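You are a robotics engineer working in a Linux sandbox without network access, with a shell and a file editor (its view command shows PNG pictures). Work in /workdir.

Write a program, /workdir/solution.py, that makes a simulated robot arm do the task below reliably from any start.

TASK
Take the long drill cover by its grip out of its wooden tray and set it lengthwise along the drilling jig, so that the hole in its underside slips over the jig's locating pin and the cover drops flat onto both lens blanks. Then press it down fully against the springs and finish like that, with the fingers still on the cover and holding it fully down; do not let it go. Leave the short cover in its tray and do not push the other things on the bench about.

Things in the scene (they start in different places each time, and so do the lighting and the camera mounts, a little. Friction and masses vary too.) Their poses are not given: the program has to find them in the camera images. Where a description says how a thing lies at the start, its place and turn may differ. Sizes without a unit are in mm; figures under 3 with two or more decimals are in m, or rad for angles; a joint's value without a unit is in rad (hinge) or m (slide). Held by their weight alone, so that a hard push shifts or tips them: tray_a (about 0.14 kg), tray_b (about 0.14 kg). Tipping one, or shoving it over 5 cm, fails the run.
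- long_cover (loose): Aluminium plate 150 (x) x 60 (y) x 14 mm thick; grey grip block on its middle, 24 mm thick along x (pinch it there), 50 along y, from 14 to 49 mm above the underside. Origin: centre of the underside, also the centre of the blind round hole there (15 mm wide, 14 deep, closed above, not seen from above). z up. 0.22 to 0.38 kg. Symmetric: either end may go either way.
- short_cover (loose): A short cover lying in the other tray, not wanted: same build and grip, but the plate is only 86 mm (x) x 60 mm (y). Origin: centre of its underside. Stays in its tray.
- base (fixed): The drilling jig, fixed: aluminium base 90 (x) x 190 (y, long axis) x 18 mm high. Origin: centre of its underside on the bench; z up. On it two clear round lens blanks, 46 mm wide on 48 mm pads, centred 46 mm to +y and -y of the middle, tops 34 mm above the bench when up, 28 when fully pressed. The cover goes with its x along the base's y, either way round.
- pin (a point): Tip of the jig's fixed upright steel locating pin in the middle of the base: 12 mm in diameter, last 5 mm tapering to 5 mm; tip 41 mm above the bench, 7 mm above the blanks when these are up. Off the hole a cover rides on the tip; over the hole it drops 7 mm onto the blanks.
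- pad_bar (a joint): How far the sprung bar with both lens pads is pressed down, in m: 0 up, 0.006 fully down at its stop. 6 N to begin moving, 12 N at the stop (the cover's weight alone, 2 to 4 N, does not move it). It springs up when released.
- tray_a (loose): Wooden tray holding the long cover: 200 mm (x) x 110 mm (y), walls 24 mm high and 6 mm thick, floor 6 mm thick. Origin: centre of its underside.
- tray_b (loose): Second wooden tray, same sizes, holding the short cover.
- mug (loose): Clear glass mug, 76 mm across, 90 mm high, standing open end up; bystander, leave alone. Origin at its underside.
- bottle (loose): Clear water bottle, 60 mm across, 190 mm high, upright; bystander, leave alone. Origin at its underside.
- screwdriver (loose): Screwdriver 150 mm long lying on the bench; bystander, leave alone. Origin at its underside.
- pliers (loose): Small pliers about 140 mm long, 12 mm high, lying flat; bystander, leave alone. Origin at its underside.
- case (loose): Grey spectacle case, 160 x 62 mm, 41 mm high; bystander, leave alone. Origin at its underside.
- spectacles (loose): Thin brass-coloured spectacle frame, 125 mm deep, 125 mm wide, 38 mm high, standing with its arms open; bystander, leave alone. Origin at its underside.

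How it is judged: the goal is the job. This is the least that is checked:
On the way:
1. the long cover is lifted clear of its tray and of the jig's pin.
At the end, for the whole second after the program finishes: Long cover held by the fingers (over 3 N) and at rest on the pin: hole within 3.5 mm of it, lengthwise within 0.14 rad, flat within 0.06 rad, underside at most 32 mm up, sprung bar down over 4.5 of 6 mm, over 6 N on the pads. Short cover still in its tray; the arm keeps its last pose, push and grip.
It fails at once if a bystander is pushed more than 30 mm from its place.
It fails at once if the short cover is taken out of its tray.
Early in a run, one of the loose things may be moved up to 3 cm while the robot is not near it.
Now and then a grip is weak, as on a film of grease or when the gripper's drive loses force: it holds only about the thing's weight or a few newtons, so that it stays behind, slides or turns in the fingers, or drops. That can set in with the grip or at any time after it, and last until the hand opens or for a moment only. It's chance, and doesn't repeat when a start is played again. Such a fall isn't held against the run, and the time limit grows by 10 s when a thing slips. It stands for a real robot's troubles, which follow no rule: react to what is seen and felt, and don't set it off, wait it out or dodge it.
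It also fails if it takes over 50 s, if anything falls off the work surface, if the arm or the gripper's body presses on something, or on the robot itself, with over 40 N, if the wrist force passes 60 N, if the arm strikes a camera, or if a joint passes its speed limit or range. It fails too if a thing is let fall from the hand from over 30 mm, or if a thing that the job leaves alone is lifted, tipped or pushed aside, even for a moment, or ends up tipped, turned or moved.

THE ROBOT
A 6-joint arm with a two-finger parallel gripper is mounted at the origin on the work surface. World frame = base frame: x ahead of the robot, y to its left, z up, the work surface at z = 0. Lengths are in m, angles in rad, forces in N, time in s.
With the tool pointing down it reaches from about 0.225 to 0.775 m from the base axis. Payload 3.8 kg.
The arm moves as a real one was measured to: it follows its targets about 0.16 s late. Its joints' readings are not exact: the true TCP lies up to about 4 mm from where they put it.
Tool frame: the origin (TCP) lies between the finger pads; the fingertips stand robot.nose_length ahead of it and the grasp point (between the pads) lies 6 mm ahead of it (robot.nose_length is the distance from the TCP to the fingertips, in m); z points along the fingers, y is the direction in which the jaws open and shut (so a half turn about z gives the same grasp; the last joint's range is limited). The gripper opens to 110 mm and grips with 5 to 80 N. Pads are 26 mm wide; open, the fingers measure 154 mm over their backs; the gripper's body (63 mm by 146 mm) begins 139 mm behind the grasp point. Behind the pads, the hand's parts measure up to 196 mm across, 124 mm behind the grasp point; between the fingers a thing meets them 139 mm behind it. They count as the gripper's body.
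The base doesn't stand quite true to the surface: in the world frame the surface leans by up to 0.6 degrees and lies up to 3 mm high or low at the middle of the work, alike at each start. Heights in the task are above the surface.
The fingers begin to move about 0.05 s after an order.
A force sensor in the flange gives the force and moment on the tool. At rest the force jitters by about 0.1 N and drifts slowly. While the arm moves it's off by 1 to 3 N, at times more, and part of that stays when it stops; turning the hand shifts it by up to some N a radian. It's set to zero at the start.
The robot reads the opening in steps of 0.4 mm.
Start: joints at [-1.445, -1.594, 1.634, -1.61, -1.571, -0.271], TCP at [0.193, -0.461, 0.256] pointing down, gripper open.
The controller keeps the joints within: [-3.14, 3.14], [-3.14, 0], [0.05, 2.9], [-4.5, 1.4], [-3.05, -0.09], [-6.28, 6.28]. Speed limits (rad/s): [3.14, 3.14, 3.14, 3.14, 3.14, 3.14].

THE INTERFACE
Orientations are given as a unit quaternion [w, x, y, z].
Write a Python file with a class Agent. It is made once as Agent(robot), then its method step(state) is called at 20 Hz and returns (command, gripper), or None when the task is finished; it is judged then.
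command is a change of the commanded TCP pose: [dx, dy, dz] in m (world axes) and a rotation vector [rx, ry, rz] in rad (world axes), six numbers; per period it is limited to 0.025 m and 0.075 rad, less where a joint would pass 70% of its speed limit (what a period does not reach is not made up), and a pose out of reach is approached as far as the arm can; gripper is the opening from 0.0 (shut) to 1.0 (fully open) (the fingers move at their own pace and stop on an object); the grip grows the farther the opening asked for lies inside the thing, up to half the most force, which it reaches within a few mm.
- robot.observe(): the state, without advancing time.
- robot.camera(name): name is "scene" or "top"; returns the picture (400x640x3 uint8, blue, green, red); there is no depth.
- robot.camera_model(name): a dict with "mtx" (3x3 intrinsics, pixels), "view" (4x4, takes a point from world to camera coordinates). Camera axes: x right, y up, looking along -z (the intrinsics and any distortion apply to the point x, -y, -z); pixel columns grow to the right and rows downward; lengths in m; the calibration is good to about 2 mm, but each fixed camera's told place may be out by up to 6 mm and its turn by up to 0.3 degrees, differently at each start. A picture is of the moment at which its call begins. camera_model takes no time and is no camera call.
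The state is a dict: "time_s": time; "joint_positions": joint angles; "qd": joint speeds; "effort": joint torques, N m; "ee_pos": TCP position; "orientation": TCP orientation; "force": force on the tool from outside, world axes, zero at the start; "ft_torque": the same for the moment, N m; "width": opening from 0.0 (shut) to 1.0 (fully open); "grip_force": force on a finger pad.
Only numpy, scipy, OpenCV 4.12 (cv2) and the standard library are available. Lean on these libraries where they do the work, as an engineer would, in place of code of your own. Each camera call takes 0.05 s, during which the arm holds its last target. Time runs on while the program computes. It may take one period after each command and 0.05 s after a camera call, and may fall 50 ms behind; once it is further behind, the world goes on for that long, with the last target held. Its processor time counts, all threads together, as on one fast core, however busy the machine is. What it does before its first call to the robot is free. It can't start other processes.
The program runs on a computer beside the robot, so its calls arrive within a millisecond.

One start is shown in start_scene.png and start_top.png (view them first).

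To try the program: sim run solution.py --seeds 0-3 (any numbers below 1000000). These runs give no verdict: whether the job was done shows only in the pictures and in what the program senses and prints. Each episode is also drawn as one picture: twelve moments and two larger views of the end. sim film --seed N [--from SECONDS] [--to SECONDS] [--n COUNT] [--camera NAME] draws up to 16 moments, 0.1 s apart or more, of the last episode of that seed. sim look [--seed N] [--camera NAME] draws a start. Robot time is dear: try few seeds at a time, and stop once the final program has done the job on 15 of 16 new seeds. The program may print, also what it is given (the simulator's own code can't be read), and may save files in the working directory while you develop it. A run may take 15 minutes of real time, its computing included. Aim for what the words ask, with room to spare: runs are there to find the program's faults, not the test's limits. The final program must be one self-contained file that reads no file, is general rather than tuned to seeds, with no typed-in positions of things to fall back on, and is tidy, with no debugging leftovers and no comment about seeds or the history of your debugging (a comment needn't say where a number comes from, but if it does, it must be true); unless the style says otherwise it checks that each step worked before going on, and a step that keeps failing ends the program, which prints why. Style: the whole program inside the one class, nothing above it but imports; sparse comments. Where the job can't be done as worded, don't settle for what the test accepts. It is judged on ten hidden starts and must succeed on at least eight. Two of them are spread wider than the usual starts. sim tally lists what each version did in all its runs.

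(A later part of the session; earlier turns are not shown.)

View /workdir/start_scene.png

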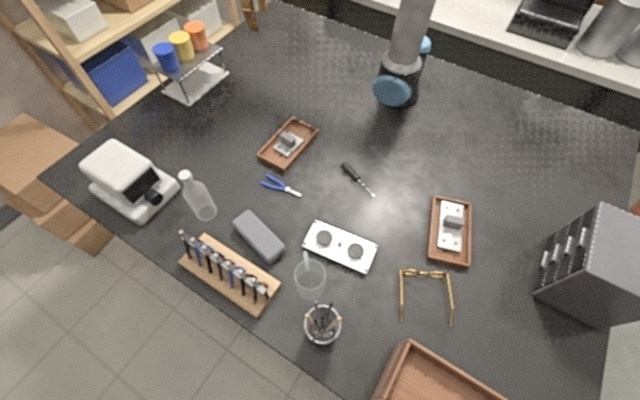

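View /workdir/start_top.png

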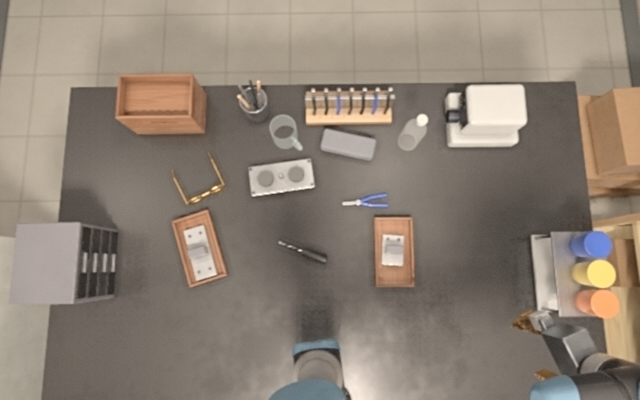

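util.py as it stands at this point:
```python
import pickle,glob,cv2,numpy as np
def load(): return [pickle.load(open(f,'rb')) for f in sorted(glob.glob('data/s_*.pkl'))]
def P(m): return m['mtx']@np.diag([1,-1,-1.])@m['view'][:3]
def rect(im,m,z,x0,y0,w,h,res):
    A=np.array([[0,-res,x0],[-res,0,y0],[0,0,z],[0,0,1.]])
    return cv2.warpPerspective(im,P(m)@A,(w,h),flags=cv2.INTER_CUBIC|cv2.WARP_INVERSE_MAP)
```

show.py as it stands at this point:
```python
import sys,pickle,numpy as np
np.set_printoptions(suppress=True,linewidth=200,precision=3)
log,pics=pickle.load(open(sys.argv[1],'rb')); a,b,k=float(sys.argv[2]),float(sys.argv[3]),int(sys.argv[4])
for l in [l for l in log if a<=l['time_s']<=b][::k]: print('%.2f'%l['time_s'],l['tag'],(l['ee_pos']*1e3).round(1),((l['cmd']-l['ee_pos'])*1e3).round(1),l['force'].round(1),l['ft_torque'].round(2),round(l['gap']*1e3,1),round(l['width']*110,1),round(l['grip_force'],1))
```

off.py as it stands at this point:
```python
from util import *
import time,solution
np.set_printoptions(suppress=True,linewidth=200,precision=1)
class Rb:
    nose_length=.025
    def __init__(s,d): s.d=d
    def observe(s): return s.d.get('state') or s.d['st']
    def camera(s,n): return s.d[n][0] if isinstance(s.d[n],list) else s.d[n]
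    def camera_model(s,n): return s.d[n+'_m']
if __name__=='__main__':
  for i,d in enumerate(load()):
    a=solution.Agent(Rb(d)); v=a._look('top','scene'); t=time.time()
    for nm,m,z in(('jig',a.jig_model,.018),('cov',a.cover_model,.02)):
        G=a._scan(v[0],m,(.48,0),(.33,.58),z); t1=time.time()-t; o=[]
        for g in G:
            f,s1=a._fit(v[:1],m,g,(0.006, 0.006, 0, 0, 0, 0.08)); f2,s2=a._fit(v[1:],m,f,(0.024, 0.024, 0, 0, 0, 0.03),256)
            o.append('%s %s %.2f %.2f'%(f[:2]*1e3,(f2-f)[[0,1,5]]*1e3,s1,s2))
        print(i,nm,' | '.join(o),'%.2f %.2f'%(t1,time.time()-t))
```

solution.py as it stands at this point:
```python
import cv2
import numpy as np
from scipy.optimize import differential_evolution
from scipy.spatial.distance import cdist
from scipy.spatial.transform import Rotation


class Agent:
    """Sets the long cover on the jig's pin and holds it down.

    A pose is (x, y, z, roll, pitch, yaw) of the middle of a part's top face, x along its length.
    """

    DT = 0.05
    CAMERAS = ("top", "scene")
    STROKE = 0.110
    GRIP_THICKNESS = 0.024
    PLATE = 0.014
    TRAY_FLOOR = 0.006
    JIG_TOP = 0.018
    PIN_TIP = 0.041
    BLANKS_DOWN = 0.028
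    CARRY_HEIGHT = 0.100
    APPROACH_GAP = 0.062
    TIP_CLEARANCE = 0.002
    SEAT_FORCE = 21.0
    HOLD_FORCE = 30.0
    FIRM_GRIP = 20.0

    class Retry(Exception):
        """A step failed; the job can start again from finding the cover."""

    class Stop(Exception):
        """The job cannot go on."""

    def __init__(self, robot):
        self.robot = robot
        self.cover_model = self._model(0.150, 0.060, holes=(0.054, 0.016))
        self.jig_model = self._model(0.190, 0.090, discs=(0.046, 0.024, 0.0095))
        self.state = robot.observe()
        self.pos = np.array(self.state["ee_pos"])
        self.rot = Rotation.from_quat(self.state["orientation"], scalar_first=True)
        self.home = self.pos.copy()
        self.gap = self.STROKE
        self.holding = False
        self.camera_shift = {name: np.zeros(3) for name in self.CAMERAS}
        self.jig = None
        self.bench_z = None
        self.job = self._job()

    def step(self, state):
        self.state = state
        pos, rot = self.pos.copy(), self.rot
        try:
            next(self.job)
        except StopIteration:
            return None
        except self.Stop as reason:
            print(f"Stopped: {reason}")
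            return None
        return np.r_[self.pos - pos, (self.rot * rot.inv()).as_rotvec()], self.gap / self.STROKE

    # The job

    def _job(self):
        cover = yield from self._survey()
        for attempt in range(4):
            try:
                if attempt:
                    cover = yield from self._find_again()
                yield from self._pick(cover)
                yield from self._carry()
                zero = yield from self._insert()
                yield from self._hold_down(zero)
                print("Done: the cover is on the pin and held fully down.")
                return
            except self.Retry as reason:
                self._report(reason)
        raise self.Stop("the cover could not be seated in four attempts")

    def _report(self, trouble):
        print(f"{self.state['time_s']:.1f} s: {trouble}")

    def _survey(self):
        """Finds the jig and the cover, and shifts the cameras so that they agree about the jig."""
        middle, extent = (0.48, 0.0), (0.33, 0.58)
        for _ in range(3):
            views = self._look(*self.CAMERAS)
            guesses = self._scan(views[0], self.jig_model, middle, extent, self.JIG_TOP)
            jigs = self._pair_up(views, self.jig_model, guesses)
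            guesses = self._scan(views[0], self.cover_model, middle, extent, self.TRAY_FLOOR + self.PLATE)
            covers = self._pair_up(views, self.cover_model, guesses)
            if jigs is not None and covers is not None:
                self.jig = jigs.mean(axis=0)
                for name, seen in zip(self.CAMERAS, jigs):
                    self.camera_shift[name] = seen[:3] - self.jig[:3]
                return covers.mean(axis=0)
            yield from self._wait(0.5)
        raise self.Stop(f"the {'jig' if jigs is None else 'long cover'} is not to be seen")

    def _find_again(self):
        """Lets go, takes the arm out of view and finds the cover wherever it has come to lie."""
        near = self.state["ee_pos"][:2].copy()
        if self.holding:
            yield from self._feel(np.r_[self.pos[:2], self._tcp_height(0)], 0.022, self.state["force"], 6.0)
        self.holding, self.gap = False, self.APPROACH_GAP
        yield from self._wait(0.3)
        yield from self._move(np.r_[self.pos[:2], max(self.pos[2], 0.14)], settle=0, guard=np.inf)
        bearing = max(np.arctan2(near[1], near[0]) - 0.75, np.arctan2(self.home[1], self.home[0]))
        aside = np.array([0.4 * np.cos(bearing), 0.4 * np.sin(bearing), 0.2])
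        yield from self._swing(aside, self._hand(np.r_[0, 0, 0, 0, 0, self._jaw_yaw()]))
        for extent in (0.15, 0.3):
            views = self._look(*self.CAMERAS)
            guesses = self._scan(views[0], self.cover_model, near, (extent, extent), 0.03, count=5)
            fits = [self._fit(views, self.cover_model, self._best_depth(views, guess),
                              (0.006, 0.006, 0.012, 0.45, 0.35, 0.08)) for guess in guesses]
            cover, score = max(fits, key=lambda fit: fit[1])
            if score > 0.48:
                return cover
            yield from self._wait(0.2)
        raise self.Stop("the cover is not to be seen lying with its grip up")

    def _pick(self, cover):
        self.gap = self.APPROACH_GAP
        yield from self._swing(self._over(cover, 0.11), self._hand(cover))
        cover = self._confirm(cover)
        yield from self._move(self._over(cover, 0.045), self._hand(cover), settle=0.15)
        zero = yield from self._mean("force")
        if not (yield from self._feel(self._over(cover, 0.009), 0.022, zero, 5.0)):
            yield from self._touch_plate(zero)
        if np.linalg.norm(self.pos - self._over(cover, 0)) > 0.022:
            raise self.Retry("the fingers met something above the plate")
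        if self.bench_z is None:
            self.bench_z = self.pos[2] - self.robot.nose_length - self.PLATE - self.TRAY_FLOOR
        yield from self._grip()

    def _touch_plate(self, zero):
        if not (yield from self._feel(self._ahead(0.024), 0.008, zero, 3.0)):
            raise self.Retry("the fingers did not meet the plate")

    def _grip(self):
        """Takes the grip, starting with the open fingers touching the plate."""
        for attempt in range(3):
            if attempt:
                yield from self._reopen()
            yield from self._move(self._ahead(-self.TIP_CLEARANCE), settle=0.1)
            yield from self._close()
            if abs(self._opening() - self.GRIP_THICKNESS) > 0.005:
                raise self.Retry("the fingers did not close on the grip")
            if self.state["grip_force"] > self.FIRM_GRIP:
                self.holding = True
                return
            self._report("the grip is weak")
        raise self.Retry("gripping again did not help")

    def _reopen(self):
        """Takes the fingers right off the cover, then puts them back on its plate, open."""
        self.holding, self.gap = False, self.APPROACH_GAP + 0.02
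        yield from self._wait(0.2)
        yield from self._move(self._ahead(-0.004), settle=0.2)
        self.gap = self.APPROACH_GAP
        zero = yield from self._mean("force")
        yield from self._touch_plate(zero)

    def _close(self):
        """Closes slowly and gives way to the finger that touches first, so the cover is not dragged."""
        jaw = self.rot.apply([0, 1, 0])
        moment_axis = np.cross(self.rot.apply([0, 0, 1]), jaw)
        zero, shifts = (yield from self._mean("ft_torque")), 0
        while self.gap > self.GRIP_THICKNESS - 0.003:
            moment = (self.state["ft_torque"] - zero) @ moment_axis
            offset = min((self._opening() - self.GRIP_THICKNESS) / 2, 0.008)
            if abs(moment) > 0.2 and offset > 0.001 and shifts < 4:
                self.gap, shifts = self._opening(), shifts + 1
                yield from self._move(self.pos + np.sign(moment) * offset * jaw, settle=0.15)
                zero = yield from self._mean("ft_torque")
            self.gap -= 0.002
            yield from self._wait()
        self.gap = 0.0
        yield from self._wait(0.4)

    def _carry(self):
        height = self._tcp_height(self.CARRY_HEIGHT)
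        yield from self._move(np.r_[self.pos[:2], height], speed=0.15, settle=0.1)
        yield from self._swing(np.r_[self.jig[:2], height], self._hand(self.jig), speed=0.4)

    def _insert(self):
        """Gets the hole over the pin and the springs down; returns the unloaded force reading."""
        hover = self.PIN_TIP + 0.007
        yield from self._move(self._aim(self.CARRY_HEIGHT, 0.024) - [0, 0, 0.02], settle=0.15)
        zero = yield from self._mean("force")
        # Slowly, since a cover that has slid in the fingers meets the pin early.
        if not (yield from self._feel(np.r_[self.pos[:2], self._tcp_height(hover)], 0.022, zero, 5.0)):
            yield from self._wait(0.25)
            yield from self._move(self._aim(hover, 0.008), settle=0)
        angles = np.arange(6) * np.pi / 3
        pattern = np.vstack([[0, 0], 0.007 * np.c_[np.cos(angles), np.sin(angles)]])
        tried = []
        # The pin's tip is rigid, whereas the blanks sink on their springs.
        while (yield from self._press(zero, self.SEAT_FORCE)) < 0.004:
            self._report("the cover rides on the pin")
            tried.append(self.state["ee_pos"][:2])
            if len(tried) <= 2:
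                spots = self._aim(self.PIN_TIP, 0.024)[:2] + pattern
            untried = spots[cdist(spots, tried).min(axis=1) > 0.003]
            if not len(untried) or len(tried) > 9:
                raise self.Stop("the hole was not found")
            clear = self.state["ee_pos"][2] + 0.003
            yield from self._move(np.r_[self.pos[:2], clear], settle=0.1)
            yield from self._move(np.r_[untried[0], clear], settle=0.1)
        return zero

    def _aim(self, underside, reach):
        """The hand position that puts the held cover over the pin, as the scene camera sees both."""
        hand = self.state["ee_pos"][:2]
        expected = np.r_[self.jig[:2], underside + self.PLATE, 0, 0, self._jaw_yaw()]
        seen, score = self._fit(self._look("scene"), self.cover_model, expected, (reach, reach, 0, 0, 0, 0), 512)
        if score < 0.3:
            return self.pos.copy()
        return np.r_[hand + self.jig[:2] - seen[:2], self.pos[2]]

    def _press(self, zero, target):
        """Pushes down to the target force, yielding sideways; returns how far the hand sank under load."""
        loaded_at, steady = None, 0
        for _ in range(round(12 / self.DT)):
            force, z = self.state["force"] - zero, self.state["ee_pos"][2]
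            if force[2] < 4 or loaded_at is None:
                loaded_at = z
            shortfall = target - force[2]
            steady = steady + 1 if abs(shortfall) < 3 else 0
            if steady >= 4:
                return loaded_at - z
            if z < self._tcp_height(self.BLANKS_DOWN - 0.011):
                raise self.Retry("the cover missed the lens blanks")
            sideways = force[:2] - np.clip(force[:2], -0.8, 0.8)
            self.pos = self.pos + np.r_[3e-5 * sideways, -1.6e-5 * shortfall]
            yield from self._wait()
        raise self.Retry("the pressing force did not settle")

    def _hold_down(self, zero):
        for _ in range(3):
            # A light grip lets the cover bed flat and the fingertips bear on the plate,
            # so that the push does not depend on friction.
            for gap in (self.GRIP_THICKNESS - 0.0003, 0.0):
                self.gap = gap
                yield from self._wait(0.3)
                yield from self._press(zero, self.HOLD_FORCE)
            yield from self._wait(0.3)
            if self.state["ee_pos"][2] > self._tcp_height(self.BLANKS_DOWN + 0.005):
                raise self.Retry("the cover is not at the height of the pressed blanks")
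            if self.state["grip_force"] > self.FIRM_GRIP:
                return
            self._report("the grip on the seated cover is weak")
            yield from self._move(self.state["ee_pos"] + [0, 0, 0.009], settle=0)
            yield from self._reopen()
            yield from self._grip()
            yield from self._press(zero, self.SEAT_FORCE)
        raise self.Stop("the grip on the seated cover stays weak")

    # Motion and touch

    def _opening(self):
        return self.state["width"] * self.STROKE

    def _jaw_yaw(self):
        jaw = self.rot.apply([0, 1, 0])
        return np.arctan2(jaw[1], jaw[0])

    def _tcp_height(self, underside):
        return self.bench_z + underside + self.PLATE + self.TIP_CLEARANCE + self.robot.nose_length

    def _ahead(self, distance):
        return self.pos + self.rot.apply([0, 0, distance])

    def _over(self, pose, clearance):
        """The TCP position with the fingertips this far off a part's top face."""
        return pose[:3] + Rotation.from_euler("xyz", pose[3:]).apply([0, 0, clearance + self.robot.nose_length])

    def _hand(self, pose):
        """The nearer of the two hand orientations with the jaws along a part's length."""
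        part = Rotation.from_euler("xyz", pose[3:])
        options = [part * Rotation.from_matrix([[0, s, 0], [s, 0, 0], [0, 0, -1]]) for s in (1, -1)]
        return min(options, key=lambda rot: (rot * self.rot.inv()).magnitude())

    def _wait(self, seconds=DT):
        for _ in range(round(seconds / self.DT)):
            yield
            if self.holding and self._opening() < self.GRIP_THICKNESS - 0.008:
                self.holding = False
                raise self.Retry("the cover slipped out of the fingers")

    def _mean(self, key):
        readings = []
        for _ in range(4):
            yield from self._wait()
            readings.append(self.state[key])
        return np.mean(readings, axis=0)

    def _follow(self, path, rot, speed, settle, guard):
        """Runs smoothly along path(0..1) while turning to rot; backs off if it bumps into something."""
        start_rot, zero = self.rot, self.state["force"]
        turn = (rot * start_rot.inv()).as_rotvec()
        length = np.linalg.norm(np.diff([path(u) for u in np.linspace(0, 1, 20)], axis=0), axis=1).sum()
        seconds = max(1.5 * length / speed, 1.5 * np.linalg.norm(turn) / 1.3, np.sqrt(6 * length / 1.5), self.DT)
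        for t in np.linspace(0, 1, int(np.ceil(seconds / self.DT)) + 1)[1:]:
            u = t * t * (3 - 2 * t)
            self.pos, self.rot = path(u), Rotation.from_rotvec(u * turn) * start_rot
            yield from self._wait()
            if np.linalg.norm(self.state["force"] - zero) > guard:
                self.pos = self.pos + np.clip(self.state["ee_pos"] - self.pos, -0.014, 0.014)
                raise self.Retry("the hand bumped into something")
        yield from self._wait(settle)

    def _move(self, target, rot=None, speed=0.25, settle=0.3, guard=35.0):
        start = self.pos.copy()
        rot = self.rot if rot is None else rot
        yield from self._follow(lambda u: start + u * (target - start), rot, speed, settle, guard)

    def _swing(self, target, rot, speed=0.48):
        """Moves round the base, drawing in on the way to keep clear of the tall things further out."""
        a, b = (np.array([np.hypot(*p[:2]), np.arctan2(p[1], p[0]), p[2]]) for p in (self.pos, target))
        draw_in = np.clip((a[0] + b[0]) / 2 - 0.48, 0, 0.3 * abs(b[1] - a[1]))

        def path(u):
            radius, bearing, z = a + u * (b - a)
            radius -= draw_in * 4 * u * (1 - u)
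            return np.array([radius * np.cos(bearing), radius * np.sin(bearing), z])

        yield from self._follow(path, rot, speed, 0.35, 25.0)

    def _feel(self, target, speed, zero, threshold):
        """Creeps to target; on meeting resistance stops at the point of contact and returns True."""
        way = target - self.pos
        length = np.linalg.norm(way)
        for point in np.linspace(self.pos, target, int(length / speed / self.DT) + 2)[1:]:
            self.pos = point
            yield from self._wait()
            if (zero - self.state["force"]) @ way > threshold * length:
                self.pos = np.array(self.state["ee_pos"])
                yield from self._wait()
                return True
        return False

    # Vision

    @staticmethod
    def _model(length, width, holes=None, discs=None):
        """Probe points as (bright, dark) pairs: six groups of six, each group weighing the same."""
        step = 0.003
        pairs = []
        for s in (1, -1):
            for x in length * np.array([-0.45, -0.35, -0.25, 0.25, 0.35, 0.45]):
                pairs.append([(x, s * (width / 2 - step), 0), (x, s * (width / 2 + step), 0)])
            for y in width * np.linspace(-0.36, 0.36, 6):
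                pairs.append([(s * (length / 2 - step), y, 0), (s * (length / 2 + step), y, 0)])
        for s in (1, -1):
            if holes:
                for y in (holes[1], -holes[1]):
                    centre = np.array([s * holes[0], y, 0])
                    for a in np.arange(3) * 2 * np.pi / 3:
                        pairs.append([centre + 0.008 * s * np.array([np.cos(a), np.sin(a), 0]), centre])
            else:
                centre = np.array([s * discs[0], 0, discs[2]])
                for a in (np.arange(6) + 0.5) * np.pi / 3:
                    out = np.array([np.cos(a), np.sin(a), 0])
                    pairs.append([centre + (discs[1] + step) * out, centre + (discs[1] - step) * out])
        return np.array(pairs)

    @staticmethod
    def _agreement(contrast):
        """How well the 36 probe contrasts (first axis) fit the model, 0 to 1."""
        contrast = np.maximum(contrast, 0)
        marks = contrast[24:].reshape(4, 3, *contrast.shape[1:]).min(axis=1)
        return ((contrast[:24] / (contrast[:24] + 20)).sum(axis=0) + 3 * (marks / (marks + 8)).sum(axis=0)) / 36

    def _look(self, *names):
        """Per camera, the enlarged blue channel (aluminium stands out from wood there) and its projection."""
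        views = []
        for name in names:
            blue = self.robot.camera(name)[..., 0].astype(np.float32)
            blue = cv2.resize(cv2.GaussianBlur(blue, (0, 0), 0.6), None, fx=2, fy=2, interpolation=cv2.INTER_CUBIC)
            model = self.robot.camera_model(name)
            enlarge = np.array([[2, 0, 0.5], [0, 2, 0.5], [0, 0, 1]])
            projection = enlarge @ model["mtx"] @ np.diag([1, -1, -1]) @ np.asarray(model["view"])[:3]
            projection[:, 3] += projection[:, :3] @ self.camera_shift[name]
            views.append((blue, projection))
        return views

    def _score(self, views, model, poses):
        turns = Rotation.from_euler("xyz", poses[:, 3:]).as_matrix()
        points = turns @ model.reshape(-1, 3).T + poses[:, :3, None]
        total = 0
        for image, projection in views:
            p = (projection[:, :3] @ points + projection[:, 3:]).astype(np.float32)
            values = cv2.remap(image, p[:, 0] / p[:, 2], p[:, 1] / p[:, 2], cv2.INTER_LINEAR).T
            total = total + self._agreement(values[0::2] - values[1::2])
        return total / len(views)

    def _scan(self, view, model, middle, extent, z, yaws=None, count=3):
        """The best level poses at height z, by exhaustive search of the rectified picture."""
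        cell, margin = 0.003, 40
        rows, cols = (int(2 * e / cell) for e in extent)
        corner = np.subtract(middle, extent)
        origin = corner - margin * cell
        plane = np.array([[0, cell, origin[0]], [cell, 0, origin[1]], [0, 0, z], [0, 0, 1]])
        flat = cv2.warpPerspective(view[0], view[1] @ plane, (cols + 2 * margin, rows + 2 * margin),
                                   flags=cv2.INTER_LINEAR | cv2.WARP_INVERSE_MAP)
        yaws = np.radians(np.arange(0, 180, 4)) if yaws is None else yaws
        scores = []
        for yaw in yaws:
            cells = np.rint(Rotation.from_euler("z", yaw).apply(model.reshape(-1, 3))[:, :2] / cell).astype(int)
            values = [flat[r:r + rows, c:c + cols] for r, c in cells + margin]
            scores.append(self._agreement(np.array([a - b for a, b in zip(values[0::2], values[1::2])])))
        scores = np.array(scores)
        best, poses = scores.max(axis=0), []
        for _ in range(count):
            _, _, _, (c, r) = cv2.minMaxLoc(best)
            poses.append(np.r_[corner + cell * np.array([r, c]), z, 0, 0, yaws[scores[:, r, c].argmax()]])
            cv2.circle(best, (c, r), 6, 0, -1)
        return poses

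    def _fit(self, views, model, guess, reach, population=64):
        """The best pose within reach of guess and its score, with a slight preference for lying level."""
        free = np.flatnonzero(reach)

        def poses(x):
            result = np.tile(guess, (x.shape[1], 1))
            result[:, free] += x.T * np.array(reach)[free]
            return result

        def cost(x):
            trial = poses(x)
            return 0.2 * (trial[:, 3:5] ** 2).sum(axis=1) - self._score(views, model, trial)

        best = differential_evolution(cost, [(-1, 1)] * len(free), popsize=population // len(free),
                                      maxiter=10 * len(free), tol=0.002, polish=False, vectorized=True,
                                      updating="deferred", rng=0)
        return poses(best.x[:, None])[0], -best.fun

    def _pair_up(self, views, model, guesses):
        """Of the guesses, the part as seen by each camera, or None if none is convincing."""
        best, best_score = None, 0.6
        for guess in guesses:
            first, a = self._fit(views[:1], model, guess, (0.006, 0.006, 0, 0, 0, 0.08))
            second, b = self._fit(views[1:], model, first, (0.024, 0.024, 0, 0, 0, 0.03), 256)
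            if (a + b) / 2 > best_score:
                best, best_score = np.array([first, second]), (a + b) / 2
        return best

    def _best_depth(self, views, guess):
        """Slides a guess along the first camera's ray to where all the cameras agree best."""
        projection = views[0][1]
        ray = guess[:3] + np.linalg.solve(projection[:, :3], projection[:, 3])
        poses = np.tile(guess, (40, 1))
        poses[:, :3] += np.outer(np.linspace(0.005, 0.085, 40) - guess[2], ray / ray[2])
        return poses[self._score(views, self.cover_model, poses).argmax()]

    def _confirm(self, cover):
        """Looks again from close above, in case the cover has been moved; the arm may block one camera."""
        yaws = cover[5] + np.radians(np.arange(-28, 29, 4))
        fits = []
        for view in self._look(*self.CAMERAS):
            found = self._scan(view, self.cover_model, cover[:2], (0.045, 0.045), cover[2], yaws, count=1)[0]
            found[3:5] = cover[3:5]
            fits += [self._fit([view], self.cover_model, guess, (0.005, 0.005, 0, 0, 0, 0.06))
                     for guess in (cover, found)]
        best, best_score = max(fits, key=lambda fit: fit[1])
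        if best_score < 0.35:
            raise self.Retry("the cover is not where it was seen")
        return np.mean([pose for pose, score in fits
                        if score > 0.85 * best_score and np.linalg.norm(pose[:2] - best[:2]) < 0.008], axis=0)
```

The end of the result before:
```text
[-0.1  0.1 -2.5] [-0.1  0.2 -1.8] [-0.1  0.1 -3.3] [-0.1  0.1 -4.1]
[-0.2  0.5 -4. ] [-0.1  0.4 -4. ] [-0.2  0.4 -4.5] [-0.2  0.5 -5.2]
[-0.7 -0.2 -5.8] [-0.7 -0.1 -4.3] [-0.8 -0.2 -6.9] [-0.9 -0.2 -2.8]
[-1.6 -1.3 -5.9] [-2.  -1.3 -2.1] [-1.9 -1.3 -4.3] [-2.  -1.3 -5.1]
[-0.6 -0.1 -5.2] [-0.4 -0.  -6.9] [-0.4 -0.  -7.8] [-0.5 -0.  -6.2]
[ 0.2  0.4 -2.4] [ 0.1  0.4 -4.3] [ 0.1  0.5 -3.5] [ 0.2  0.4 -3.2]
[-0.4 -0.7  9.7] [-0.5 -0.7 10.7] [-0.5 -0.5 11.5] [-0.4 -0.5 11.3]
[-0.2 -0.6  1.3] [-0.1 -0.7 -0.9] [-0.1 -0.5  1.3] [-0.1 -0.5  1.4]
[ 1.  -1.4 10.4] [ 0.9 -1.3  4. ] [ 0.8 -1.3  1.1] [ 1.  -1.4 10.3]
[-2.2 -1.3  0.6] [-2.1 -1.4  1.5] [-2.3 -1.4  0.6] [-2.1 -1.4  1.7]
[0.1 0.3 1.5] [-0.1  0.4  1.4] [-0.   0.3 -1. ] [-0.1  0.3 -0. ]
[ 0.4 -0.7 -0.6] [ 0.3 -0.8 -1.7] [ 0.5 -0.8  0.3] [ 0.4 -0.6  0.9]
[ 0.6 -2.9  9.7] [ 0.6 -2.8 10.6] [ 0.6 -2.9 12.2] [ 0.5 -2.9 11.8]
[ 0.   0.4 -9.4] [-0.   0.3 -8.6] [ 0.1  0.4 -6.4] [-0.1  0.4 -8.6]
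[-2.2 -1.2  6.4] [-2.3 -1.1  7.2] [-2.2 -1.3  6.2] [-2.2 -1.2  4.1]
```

```bash
cd /workdir; cat > mkf.sh <<'X'
mk(){ cat > f_$1.py <<E
def fault(s,o):
    if not hasattr(s,'ft') and s.tag=='$2' and s.state['time_s']-s.t0>$3: s.ft=s.state['time_s']; print('inject',s.ft,s.state['ee_pos'])
    if hasattr(s,'ft') and s.state['time_s']-s.ft<$4: return o[0],$5/110
    return o
Agent.fault=fault
E
python3 mkdev.py f_$1.py; cp dev.py dev_$1.py; }
X
. ./mkf.sh; mk jig _insert 0.1 0.5 26; mk tray _carry 1.25 0.5 26; mk slide _insert 0.1 0.12 24.6
cat > f_miss.py <<'E'
_a=Agent._aim
def aim(s,u,r):
    o=_a(s,u,r)
    return o+[.005,-.007,0] if u<.09 else o
Agent._aim=aim
E
python3 mkdev.py f_miss.py; cp dev.py dev_miss.py
(sim run dev_jig.py --seeds 24; sim run dev_tray.py --seeds 25;  sim run dev_slide.py --seeds 26; sim run dev_miss.py --seeds 27)|grep -v pkl
```

```text
seed 24: ran (17.62 s, 1.87 s of it while the program computed)
  peaks (forces smoothed over 0.04 s; joint_speed as a share of its limit): {'wrist_N': 7.24, 'joint_speed': 0.59}
  printed:
    2.8 confirm [358.9, -371.9, 20.0, 0.0, 0.0, 2853.0] [0.5, 1.5, 2.6]
    9.0 closed shift [0.0, 0.0, 0.0] bench -0.0031 40.0
    12.1 aim [652.2, -75.9] d [9.5, -9.1] 0.6279
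    inject 12.2833 [ 0.64252028 -0.06672532  0.13752088]
    12.9 s: the cover slipped out of the fingers
    15.3 fit [754.0, -22.9, 42.0, -19.7, 95.4, 1675.5] 0.4445
    15.3 fit [612.0, -6.8, 31.3, 38.8, 232.9, 145.1] 0.3464
    15.3 fit [788.1, 27.1, 25.2, -35.1, 89.8, 66.6] 0.4391
    15.3 fit [791.1, -36.3, 41.6, -42.8, -39.5, 860.8] 0.3157
    15.3 fit [796.2, -173.5, 0.8, 4.0, -0.3, 929.8] 0.2762
    15.8 fit [753.8, -22.8, 41.4, -24.6, 99.7, 1679.9] 0.4524
    15.8 fit [611.7, -6.8, 31.4, 11.0, 237.9, 141.8] 0.3455
    15.8 fit [788.7, 26.5, 28.4, 61.2, 133.0, 77.4] 0.4399
    15.8 fit [858.3, -20.6, 91.9, 47.8, 97.9, 1596.2] 0.3387
    15.8 fit [492.0, -94.1, 42.3, -63.8, 65.3, 338.9] 0.3668
    Stopped: the cover is not to be seen lying with its grip up
seed 24 drawn, picture: /workdir/pics/film_34_24.png
1 run
seed 25: ran (35.48 s, 1.68 s of it while the program computed)
  peaks (forces smoothed over 0.04 s; joint_speed as a share of its limit): {'wrist_N': 25.22, 'joint_speed': 0.57}
  printed:
    3.1 confirm [545.5, -330.0, 20.0, 0.0, 0.0, -33.5] [-0.2, 0.9, -17.6]
    9.2 closed shift [0.0, 0.0, 0.0] bench -0.002 39.9
    inject 10.5333 [ 0.54051481 -0.32255983  0.13853604]
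    11.2 s: the cover slipped out of the fingers
    13.2 fit [526.5, -307.9, 24.4, -29.1, -10.7, -45.1] 0.7135
    13.2 fit [529.0, -294.3, 23.3, -7.6, 21.1, 2846.8] 0.4122
    13.2 fit [513.2, -330.8, 17.1, 250.1, -96.7, 2646.0] 0.3464
    13.2 fit [417.9, -302.0, 26.8, -1.6, 34.7, -54.4] 0.3218
    13.2 fit [536.6, -328.8, 24.7, -290.6, -91.1, 394.0] 0.3604
    15.0 confirm [526.5, -307.9, 24.4, -29.1, -10.7, -45.1] [-0.2, 0.2, 2.4]
    21.7 closed shift [0.0, 0.0, 0.0] bench -0.002 40.0
    24.9 aim [518.6, -99.6] d [-2.1, -0.4] 0.6402
    27.4 aim [519.1, -100.0] d [0.5, -0.4] 0.5566
    32.3 press travel 0.0077 [517.6, -100.7] dz -0.0006 [-3.5, 1.5, 19.8] grip 40.0 w 21.9
    33.4 press travel 0.0021 [517.3, -100.7] dz -0.0032 [-3.6, 1.9, 28.1] grip 12.0 w 23.7
    33.9 press travel 0.0 [517.2, -100.7] dz -0.0033 [-1.9, 1.1, 28.0] grip 44.7 w 22.2
    Done: the cover is on the pin and held fully down.
seed 25 drawn, picture: /workdir/pics/film_35_25.png
1 run
seed 26: ran (38.95 s, 1.95 s of it while the program computed)
  peaks (forces smoothed over 0.04 s; joint_speed as a share of its limit): {'wrist_N': 26.08, 'joint_speed': 0.53}
  printed:
    5.0 confirm [456.5, 376.9, 20.0, 0.0, 0.0, 347.9] [-2.5, -2.1, 3.8]
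    11.7 closed shift [3.4, 1.2, 0.0] bench -0.0015 40.0
    15.0 aim [614.9, -69.4] d [-2.8, -7.4] 0.7017
    inject 15.1417 [ 0.61759034 -0.06193423  0.13909583]
    15.4 s: the cover slipped out of the fingers
    17.7 fit [636.5, -52.1, 52.5, 115.7, -76.0, 1755.7] 0.4964
    17.7 fit [749.3, -29.3, 40.2, -83.7, 49.5, 1651.4] 0.4556
    17.7 fit [503.6, -39.0, 10.9, -27.1, -39.7, 107.9] 0.3879
    17.7 fit [605.6, -84.2, 17.0, 25.7, -0.6, 1721.7] 0.3048
    17.7 fit [636.8, -77.9, 41.2, 144.4, -123.1, 1709.5] 0.3184
    19.7 confirm [636.5, -52.1, 52.5, 115.7, -76.0, 1755.7] [0.5, 0.2, -14.0]
    26.2 closed shift [0.8, -4.4, -0.3] bench -0.0015 23.7
    27.7 aim [613.3, -70.6] d [-4.5, -8.6] 0.6588
    30.2 aim [613.7, -70.4] d [0.4, 0.2] 0.6212
    33.9 press travel 0.0086 [614.8, -71.1] dz 0.0066 [-3.1, -0.3, 18.3] grip 40.0 w 21.9
    36.9 press travel 0.0106 [614.2, -71.1] dz -0.0051 [-1.7, 1.1, 28.1] grip 12.6 w 23.7
    37.4 press travel 0.0 [614.2, -71.0] dz -0.0051 [-1.5, 1.0, 28.6] grip 47.0 w 21.9
    Done: the cover is on the pin and held fully down.
seed 26 drawn, picture: /workdir/pics/film_36_26.png
1 run
seed 27: ran (28.01 s, 2.01 s of it while the program computed)
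  peaks (forces smoothed over 0.04 s; joint_speed as a share of its limit): {'wrist_N': 25.66, 'joint_speed': 0.41}
  printed:
    3.3 confirm [432.1, -217.9, 20.0, 0.0, 0.0, 26.3] [-0.4, 1.0, -9.3]
    9.6 closed shift [0.0, 0.0, 0.0] bench -0.0027 40.0
    12.6 aim [515.0, 33.4] d [-8.3, -2.1] 0.7061
    15.1 aim [515.1, 33.3] d [0.0, -0.1] 0.6711
    17.1 press travel 0.001 [520.1, 26.2] dz 0.0128 [-3.3, 0.7, 19.9] grip 40.0 w 21.9
    17.1 s: the cover rides on the pin
    17.1 aim [515.7, 33.0] d [-3.4, 6.6] 0.6616
    18.8 press travel 0.0009 [528.1, 25.8] dz 0.0127 [-2.5, 0.2, 19.8] grip 40.0 w 21.9
    18.8 s: the cover rides on the pin
    18.8 aim [515.7, 32.9] d [-11.4, 7.0] 0.6593
    20.4 press travel 0.0009 [524.5, 31.9] dz 0.0128 [-3.2, 0.4, 19.5] grip 40.0 w 21.9
    20.4 s: the cover rides on the pin
    24.8 press travel 0.0069 [515.0, 32.3] dz 0.0002 [-3.1, 1.2, 20.4] grip 40.0 w 21.9
    26.0 press travel 0.0021 [514.7, 32.3] dz -0.0024 [-2.6, 0.8, 27.9] grip 12.1 w 23.7
    26.4 press travel 0.0 [514.6, 32.3] dz -0.0024 [-1.6, 0.8, 27.6] grip 44.8 w 22.2
    Done: the cover is on the pin and held fully down.
seed 27 drawn, picture: /workdir/pics/film_37_27.png
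1 run
```

```bash
cd /workdir; ls -t data/r_* | head -4; python3 -c "
from util import *
fs=sorted(glob.glob('data/r_*'))[-4:]
rows=[]
for f in (fs[0],fs[2]):
    log,pics=pickle.load(open(f,'rb')); r=[]
    for n,im,m,st,tag in [p for p in pics if p[4]=='_find_again'][:2]:
        r.append(rect(im,m,.04,.82,.14,800,700,.0005))
    rows.append(np.hstack(r))
cv2.imwrite('pics/x.png',np.vstack(rows))
"; python3 show.py $(ls data/r_* | tail -2 | head -1) 25 28 2; sim tally | tail -5
```

View /workdir/pics/x.png

```text
data/r_1799215233479132568.pkl
data/r_1799215192574825636.pkl
data/r_1799215135371492196.pkl
data/r_1799215089316569349.pkl
25.03 _pick [639.1 -54.3  78.4] [ 0.9 -0.6 -0.1] [ 0.6  0.2 -0.3] [-0.33 -0.58  0.04] 33.0 33.0 0.4
25.13 _pick [639.1 -54.5  78.4] [ 1.4 -3.7 -0.3] [ 0.   1.1 -0.4] [-0.08 -0.31  0.01] 33.0 32.3 0.0
25.23 _pick [639.4 -56.2  78.3] [ 1.1 -2.  -0.2] [-1.5  1.4 -0.1] [-0.14 -0.33  0.06] 33.0 33.0 0.0
25.33 _pick [639.6 -57.9  78.1] [ 0.8 -0.3 -0.1] [-0.3  0.6 -0.1] [-0.18 -0.33  0.04] 33.0 33.0 0.0
25.43 _pick [639.7 -58.5  78.1] [ 0.7  0.2 -0. ] [-0.6  0.6  0.1] [-0.15 -0.33  0.03] 33.0 33.0 0.0
25.53 _pick [639.8 -58.6  78.1] [0.7 0.4 0. ] [-0.4  0.8 -0. ] [-0.13 -0.34  0.04] 31.0 33.0 0.0
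25.63 _pick [639.8 -58.7  78.1] [ 0.7  0.4 -0. ] [0.1 1.  0. ] [-0.14 -0.33  0.03] 27.0 31.5 0.0
25.73 _pick [639.8 -58.6  78.1] [0.7 0.4 0. ] [-0.6  1.2  0.1] [ 0.02 -0.3   0.01] 23.0 28.0 0.3
25.83 _pick [639.9 -58.6  78.1] [ 0.6  0.4 -0. ] [0.6 1.2 0.3] [-0.26 -0.54  0.03] 0.0 24.0 6.9
25.93 _pick [640.  -58.9  78.4] [ 0.5  0.7 -0.3] [-0.3 -0.1  2.5] [-0.71 -0.29  0.06] 0.0 22.6 39.5
26.03 _pick [640.  -58.9  78.4] [ 0.5  0.7 -0.3] [0.1 0.1 2.3] [-0.7  -0.47  0.08] 0.0 22.6 25.2
26.13 _pick [640.  -58.9  78.4] [ 0.5  0.7 -0.3] [0.2 0.3 2.5] [-0.69 -0.47  0.09] 0.0 22.6 23.7
26.23 _carry [640.  -58.9  78.3] [0.5 0.7 0.8] [ 0.2 -0.1  2.3] [-0.69 -0.46  0.09] 0.0 22.6 23.7
26.33 _carry [639.9 -58.9  78.6] [0.5 0.6 7.8] [-0.  -0.3  1. ] [-0.71 -0.54  0.08] 0.0 22.6 23.7
26.43 _carry [639.7 -58.8  80.9] [ 0.8  0.6 17.5] [-0.   0.1 -2.1] [-0.45 -0.54  0.06] 0.0 22.6 23.7
26.53 _carry [639.5 -58.6  87.8] [ 1.   0.4 24.5] [-0.3  0.5 -2.8] [-0.2  -0.46  0.01] 0.0 21.9 40.0
26.63 _carry [639.6 -58.6  99. ] [ 0.9  0.4 26.6] [ 0.   1.3 -5. ] [-0.21 -0.43  0.04] 0.0 21.9 40.0
26.73 _carry [639.8 -58.7 112.1] [ 0.7  0.4 23.5] [-1.1  1.3 -3.7] [-0.19 -0.44  0.04] 0.0 21.9 40.0
26.83 _carry [639.9 -58.7 124.4] [ 0.6  0.5 15. ] [-0.7  0.4 -3. ] [-0.21 -0.4   0.01] 0.0 21.9 40.0
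26.93 _carry [639.9 -58.7 133.4] [0.6 0.4 6. ] [-0.6  0.2 -2.2] [-0.2  -0.4   0.02] 0.0 21.9 40.0
27.03 _carry [639.8 -58.7 137.5] [-5.6 -0.2  1.9] [-0.6  0.8 -3.4] [-0.21 -0.45  0.03] 0.0 21.9 40.0
27.13 _carry [638.2 -59.  138.6] [-14.2  -1.4   0.8] [ 1.3  0.6 -3.5] [-0.21 -0.66  0.01] 0.0 21.9 40.0
27.23 _carry [632.1 -59.8 138.8] [-13.6  -2.    0.6] [ 0.5  0.4 -2.3] [-0.16 -0.42  0.01] 0.0 21.9 40.0
27.33 _carry [624.4 -60.9 139.1] [-6.6 -1.1  0.4] [ 0.   2.1 -1.7] [-0.08 -0.04  0.03] 0.0 21.9 40.0
27.43 _carry [619.3 -61.7 139.3] [-1.6 -0.3  0.2] [-1.3  0.9 -2.6] [-0.01  0.13  0.03] 0.0 21.9 40.0
27.53 _carry [617.6 -62.1 139.3] [0.2 0.1 0.1] [-0.   0.8 -3.1] [-0.01  0.05  0.02] 0.0 21.9 40.0
27.63 _carry [617.1 -62.3 139.3] [0.7 0.3 0.1] [ 0.4  0.6 -2.7] [-0.01  0.02  0.02] 0.0 21.9 40.0
27.88 _insert [616.9 -62.4 139.2] [-0.3 -1.8 -4.9] [ 0.4  1.  -2.5] [0.01 0.   0.02] 0.0 21.9 40.0
27.98 _insert [616.7 -63.  137.9] [ -2.3  -5.4 -13.2] [ 0.3  0.9 -1.8] [ 0.07 -0.04  0.02] 0.0 21.9 40.0
version 11, dev_jig.py: 1 runs, on seeds 24; peak wrist force 7 N, highest fall 26 mm, largest shift of a thing to be left alone 0 mm
version 12, dev_tray.py: 1 runs, on seeds 25; peak wrist force 25 N, highest fall 46 mm, largest shift of a thing to be left alone 0 mm
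version 13, dev_slide.py: 1 runs, on seeds 26; peak wrist force 26 N, highest fall 43 mm, largest shift of a thing to be left alone 0 mm
version 14, dev_miss.py: 1 runs, on seeds 27; peak wrist force 26 N, highest fall 0 mm, largest shift of a thing to be left alone 0 mm
The program as it stands hasn't run.
```

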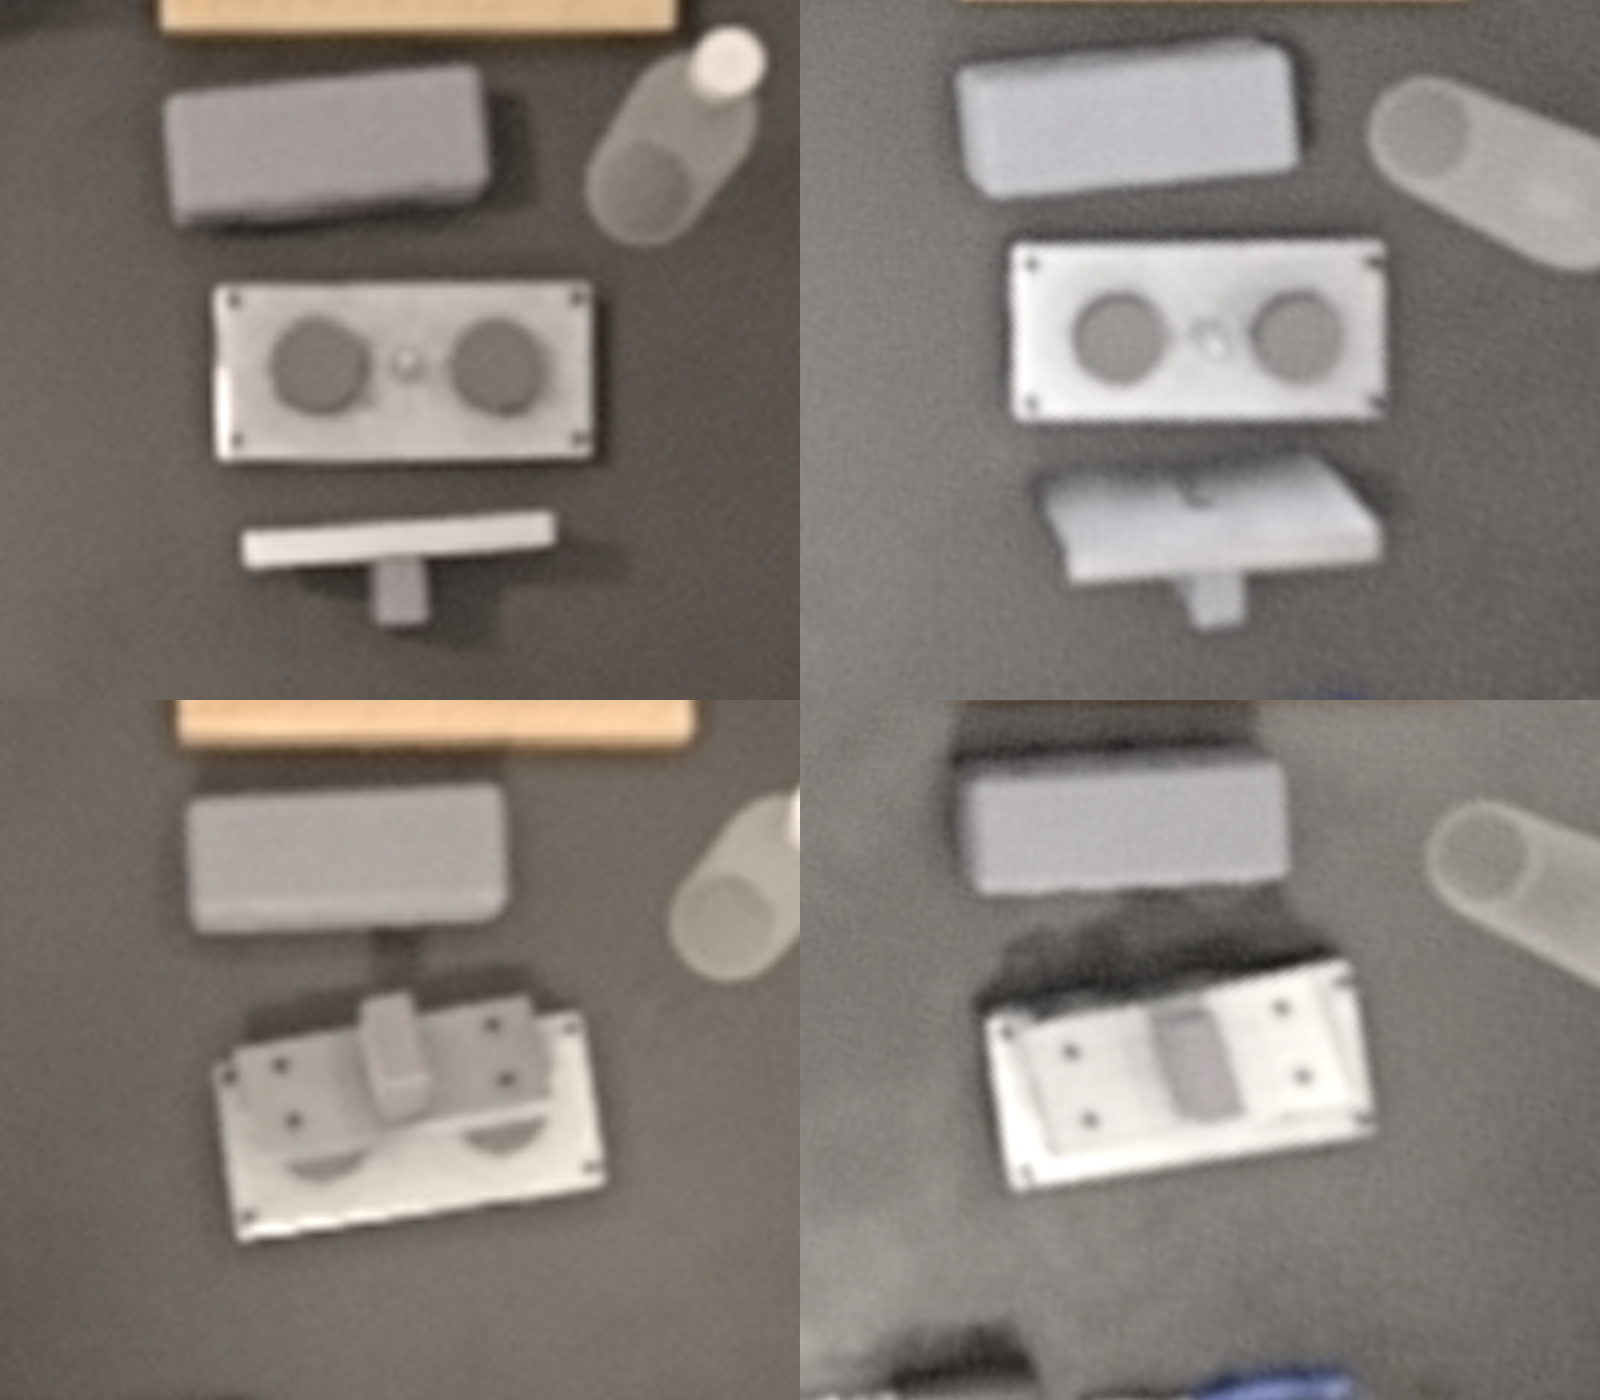

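```bash
cd /workdir; python3 - <<'E'
s=open('solution.py').read()
def rep(a,b,n=1):
    global s
    assert s.count(a)==n,a
    s=s.replace(a,b)
def between(a,b,new):
    global s
    i=s.index(a); j=s.index(b,i) if b else len(s); s=s[:i]+new+s[j:]
rep("    CARRY_HEIGHT = 0.100\n","    LIFT_HEIGHT = 0.100\n    ARRIVAL_HEIGHT = 0.076\n")
between("    def _carry(","    def _insert(",'''    def _carry(self):
        yield from self._move(np.r_[self.pos[:2], self._tcp_height(self.LIFT_HEIGHT)], speed=0.15, settle=0.1)
        above_pin = np.r_[self.jig[:2], self._tcp_height(self.ARRIVAL_HEIGHT)]
        yield from self._swing(above_pin, self._hand(self.jig), speed=0.4)

''')
rep("self._aim(self.CARRY_HEIGHT, 0.024) - [0, 0, 0.02]","self._aim(self.ARRIVAL_HEIGHT, 0.024)")
between("    def _score(","    def _scan(",'''    @staticmethod
    def _contrasts(view, model, poses):
        image, projection = view
        turns = Rotation.from_euler("xyz", poses[:, 3:]).as_matrix()
        points = turns @ model.reshape(-1, 3).T + poses[:, :3, None]
        p = (projection[:, :3] @ points + projection[:, 3:]).astype(np.float32)
        values = cv2.remap(image, p[:, 0] / p[:, 2], p[:, 1] / p[:, 2], cv2.INTER_LINEAR).T
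        return values[0::2] - values[1::2]

    def _score(self, views, model, poses):
        return np.mean([self._agreement(self._contrasts(view, model, poses)) for view in views], axis=0)

    def _shows_holes(self, views, pose):
        """Drill holes at both ends tell the long cover from the short one and from the case."""
        depth = [self._contrasts(view, self.cover_model, pose[None])[24:].reshape(4, 3).min(axis=1) for view in views]
        return np.max(depth, axis=0).min() > 6

''')
between("            cover, score = max(fits, key=lambda fit: fit[1])\n            if score > 0.48","            yield from self._wait(0.2)",'''            for cover, score in sorted(fits, key=lambda fit: -fit[1]):
                if score > 0.38 and self._shows_holes(views, cover):
                    return cover
''')
rep("0.03, count=5)","0.03, count=6)")
rep('''"""Probe points as (bright, dark) pairs: six groups of six, each group weighing the same."""''','''"""(bright, dark) probe pairs: 24 across the outline, then four triples on the holes or discs."""''')
open('solution.py','w').write(s)
E
cat > off5.py <<'E'
from off import *
np.set_printoptions(precision=2)
for f in sorted(glob.glob('data/r_*')):
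    log,pics=pickle.load(open(f,'rb'))
    mk=lambda ps:{**{p[0]:p[1] for p in ps},**{p[0]+'_m':p[2] for p in ps},'st':ps[0][3]}
    rb=Rb(mk(pics[:2])); a=solution.Agent(rb)
    try: next(a._survey())
    except StopIteration as e: c=e.value
    fa=[p for p in pics if p[4]=='_find_again']; near=c[:2]*[1,0.]; ex=.45
    if fa: rb.d=mk(fa[:2]); near=[l for l in log if l['tag']=='_find_again'][0]['ee_pos'][:2]; ex=.15
    v=a._look('top','scene'); o=[]
    for g in a._scan(v[0],a.cover_model,near,(min(ex,.3),ex),.03,count=6):
        p,sc=a._fit(v,a.cover_model,a._best_depth(v,g),(0.006, 0.006, 0.012, 0.45, 0.35, 0.08))
        o.append((round(sc,2),round(float(np.max([a._contrasts(w,a.cover_model,p[None])[24:].reshape(4,3).min(1) for w in v],0).min())),(p-c if not fa else p)))
    o.sort(key=lambda x:-x[0]); print(bool(fa),o[0][2]*1e3,[(float(x[0]),x[1]) for x in o])
E
OMP_NUM_THREADS=1 python3 off5.py
```

```text
False [ 0.65  1.71  2.58 40.43 -3.21 -1.5 ] [(0.79, 56), (0.48, 1), (0.46, -12), (0.46, -13), (0.43, -3), (0.41, -1)]
False [-0.62 -0.57 -0.97 23.98 36.28 23.4 ] [(0.75, 43), (0.44, -22), (0.42, -15), (0.41, -10), (0.38, -25), (0.34, -6)]
False [-0.    0.32  1.27 29.61 14.38  8.59] [(0.77, 46), (0.48, 13), (0.46, -19), (0.43, -3), (0.41, -7), (0.38, -1)]
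False [ 2.98 -1.64  7.35 72.88 -4.   -1.27] [(0.77, 28), (0.48, 5), (0.4, -5), (0.35, -11), (0.29, -7), (0.22, -1)]
False [  0.47   0.66   1.44 -31.34  -5.29  11.34] [(0.72, 23), (0.52, 18), (0.43, -2), (0.42, -4), (0.42, 5), (0.35, -3)]
False [ 0.46  0.63  1.27 24.25  5.75  5.32] [(0.74, 51), (0.45, -37), (0.44, -12), (0.42, -5), (0.41, -14), (0.38, 4)]
False [ 0.51 -0.44  1.81 47.33 19.17  8.21] [(0.77, 46), (0.48, 0), (0.43, -2), (0.39, -10), (0.37, 0), (0.3, -16)]
False [  0.84   0.34   1.58 -18.53   2.99   1.36] [(0.75, 44), (0.52, -11), (0.52, 13), (0.47, 8), (0.38, -3), (0.25, -4)]
False [ 0.49 -0.3   1.78 10.35  9.29 -0.08] [(0.83, 58), (0.45, 0), (0.43, -1), (0.4, -3), (0.37, -22), (0.35, -8)]
False [  2.52  -1.56   7.17  63.27 -11.7   -7.12] [(0.79, 41), (0.42, -10), (0.38, -5), (0.38, -9), (0.36, -1), (0.36, -7)]
False [  0.75   2.4    4.22 -26.18  -8.13  10.02] [(0.78, 52), (0.49, 6), (0.47, -2), (0.43, -17), (0.42, -2), (0.36, -42)]
True [472.38  22.19  27.27 -61.82  99.98 688.15] [(0.76, 44), (0.44, 6), (0.42, -6), (0.32, 0), (0.32, -6), (0.3, -14)]
False [  1.12  -1.43   7.34 -28.74 -12.03   8.12] [(0.82, 42), (0.51, -19), (0.43, -11), (0.43, -1), (0.35, -6), (0.31, -2)]
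True [ 434.56 -190.26   15.63  -25.18   23.49  524.99] [(0.81, 43), (0.5, -7), (0.49, -17), (0.36, -62), (0.35, -6), (0.34, -4)]
True [ 490.26 -102.17   49.57   60.11   28.08 1295.6 ] [(0.6, 24), (0.37, 1), (0.36, -16), (0.34, -12), (0.33, -6), (0.32, -6)]
True [ 754.02  -22.87   42.    -19.74   95.44 1675.49] [(0.44, -1), (0.44, -2), (0.35, -17), (0.32, 0), (0.28, 5), (0.27, -18)]
True [ 526.51 -307.92   24.37  -29.14  -10.67  -45.09] [(0.71, 21), (0.41, -20), (0.36, -22), (0.35, -34), (0.32, -2), (0.31, -7)]
True [ 636.5   -52.09   52.45  115.74  -75.98 1755.73] [(0.5, 30), (0.46, 1), (0.39, 5), (0.32, -16), (0.31, 4), (0.3, -18)]
False [ -0.1    0.21  -0.18 -54.26 -34.63  10.99] [(0.73, 30), (0.42, -3), (0.38, -2), (0.38, -6), (0.31, 6), (0.29, -2)]
```

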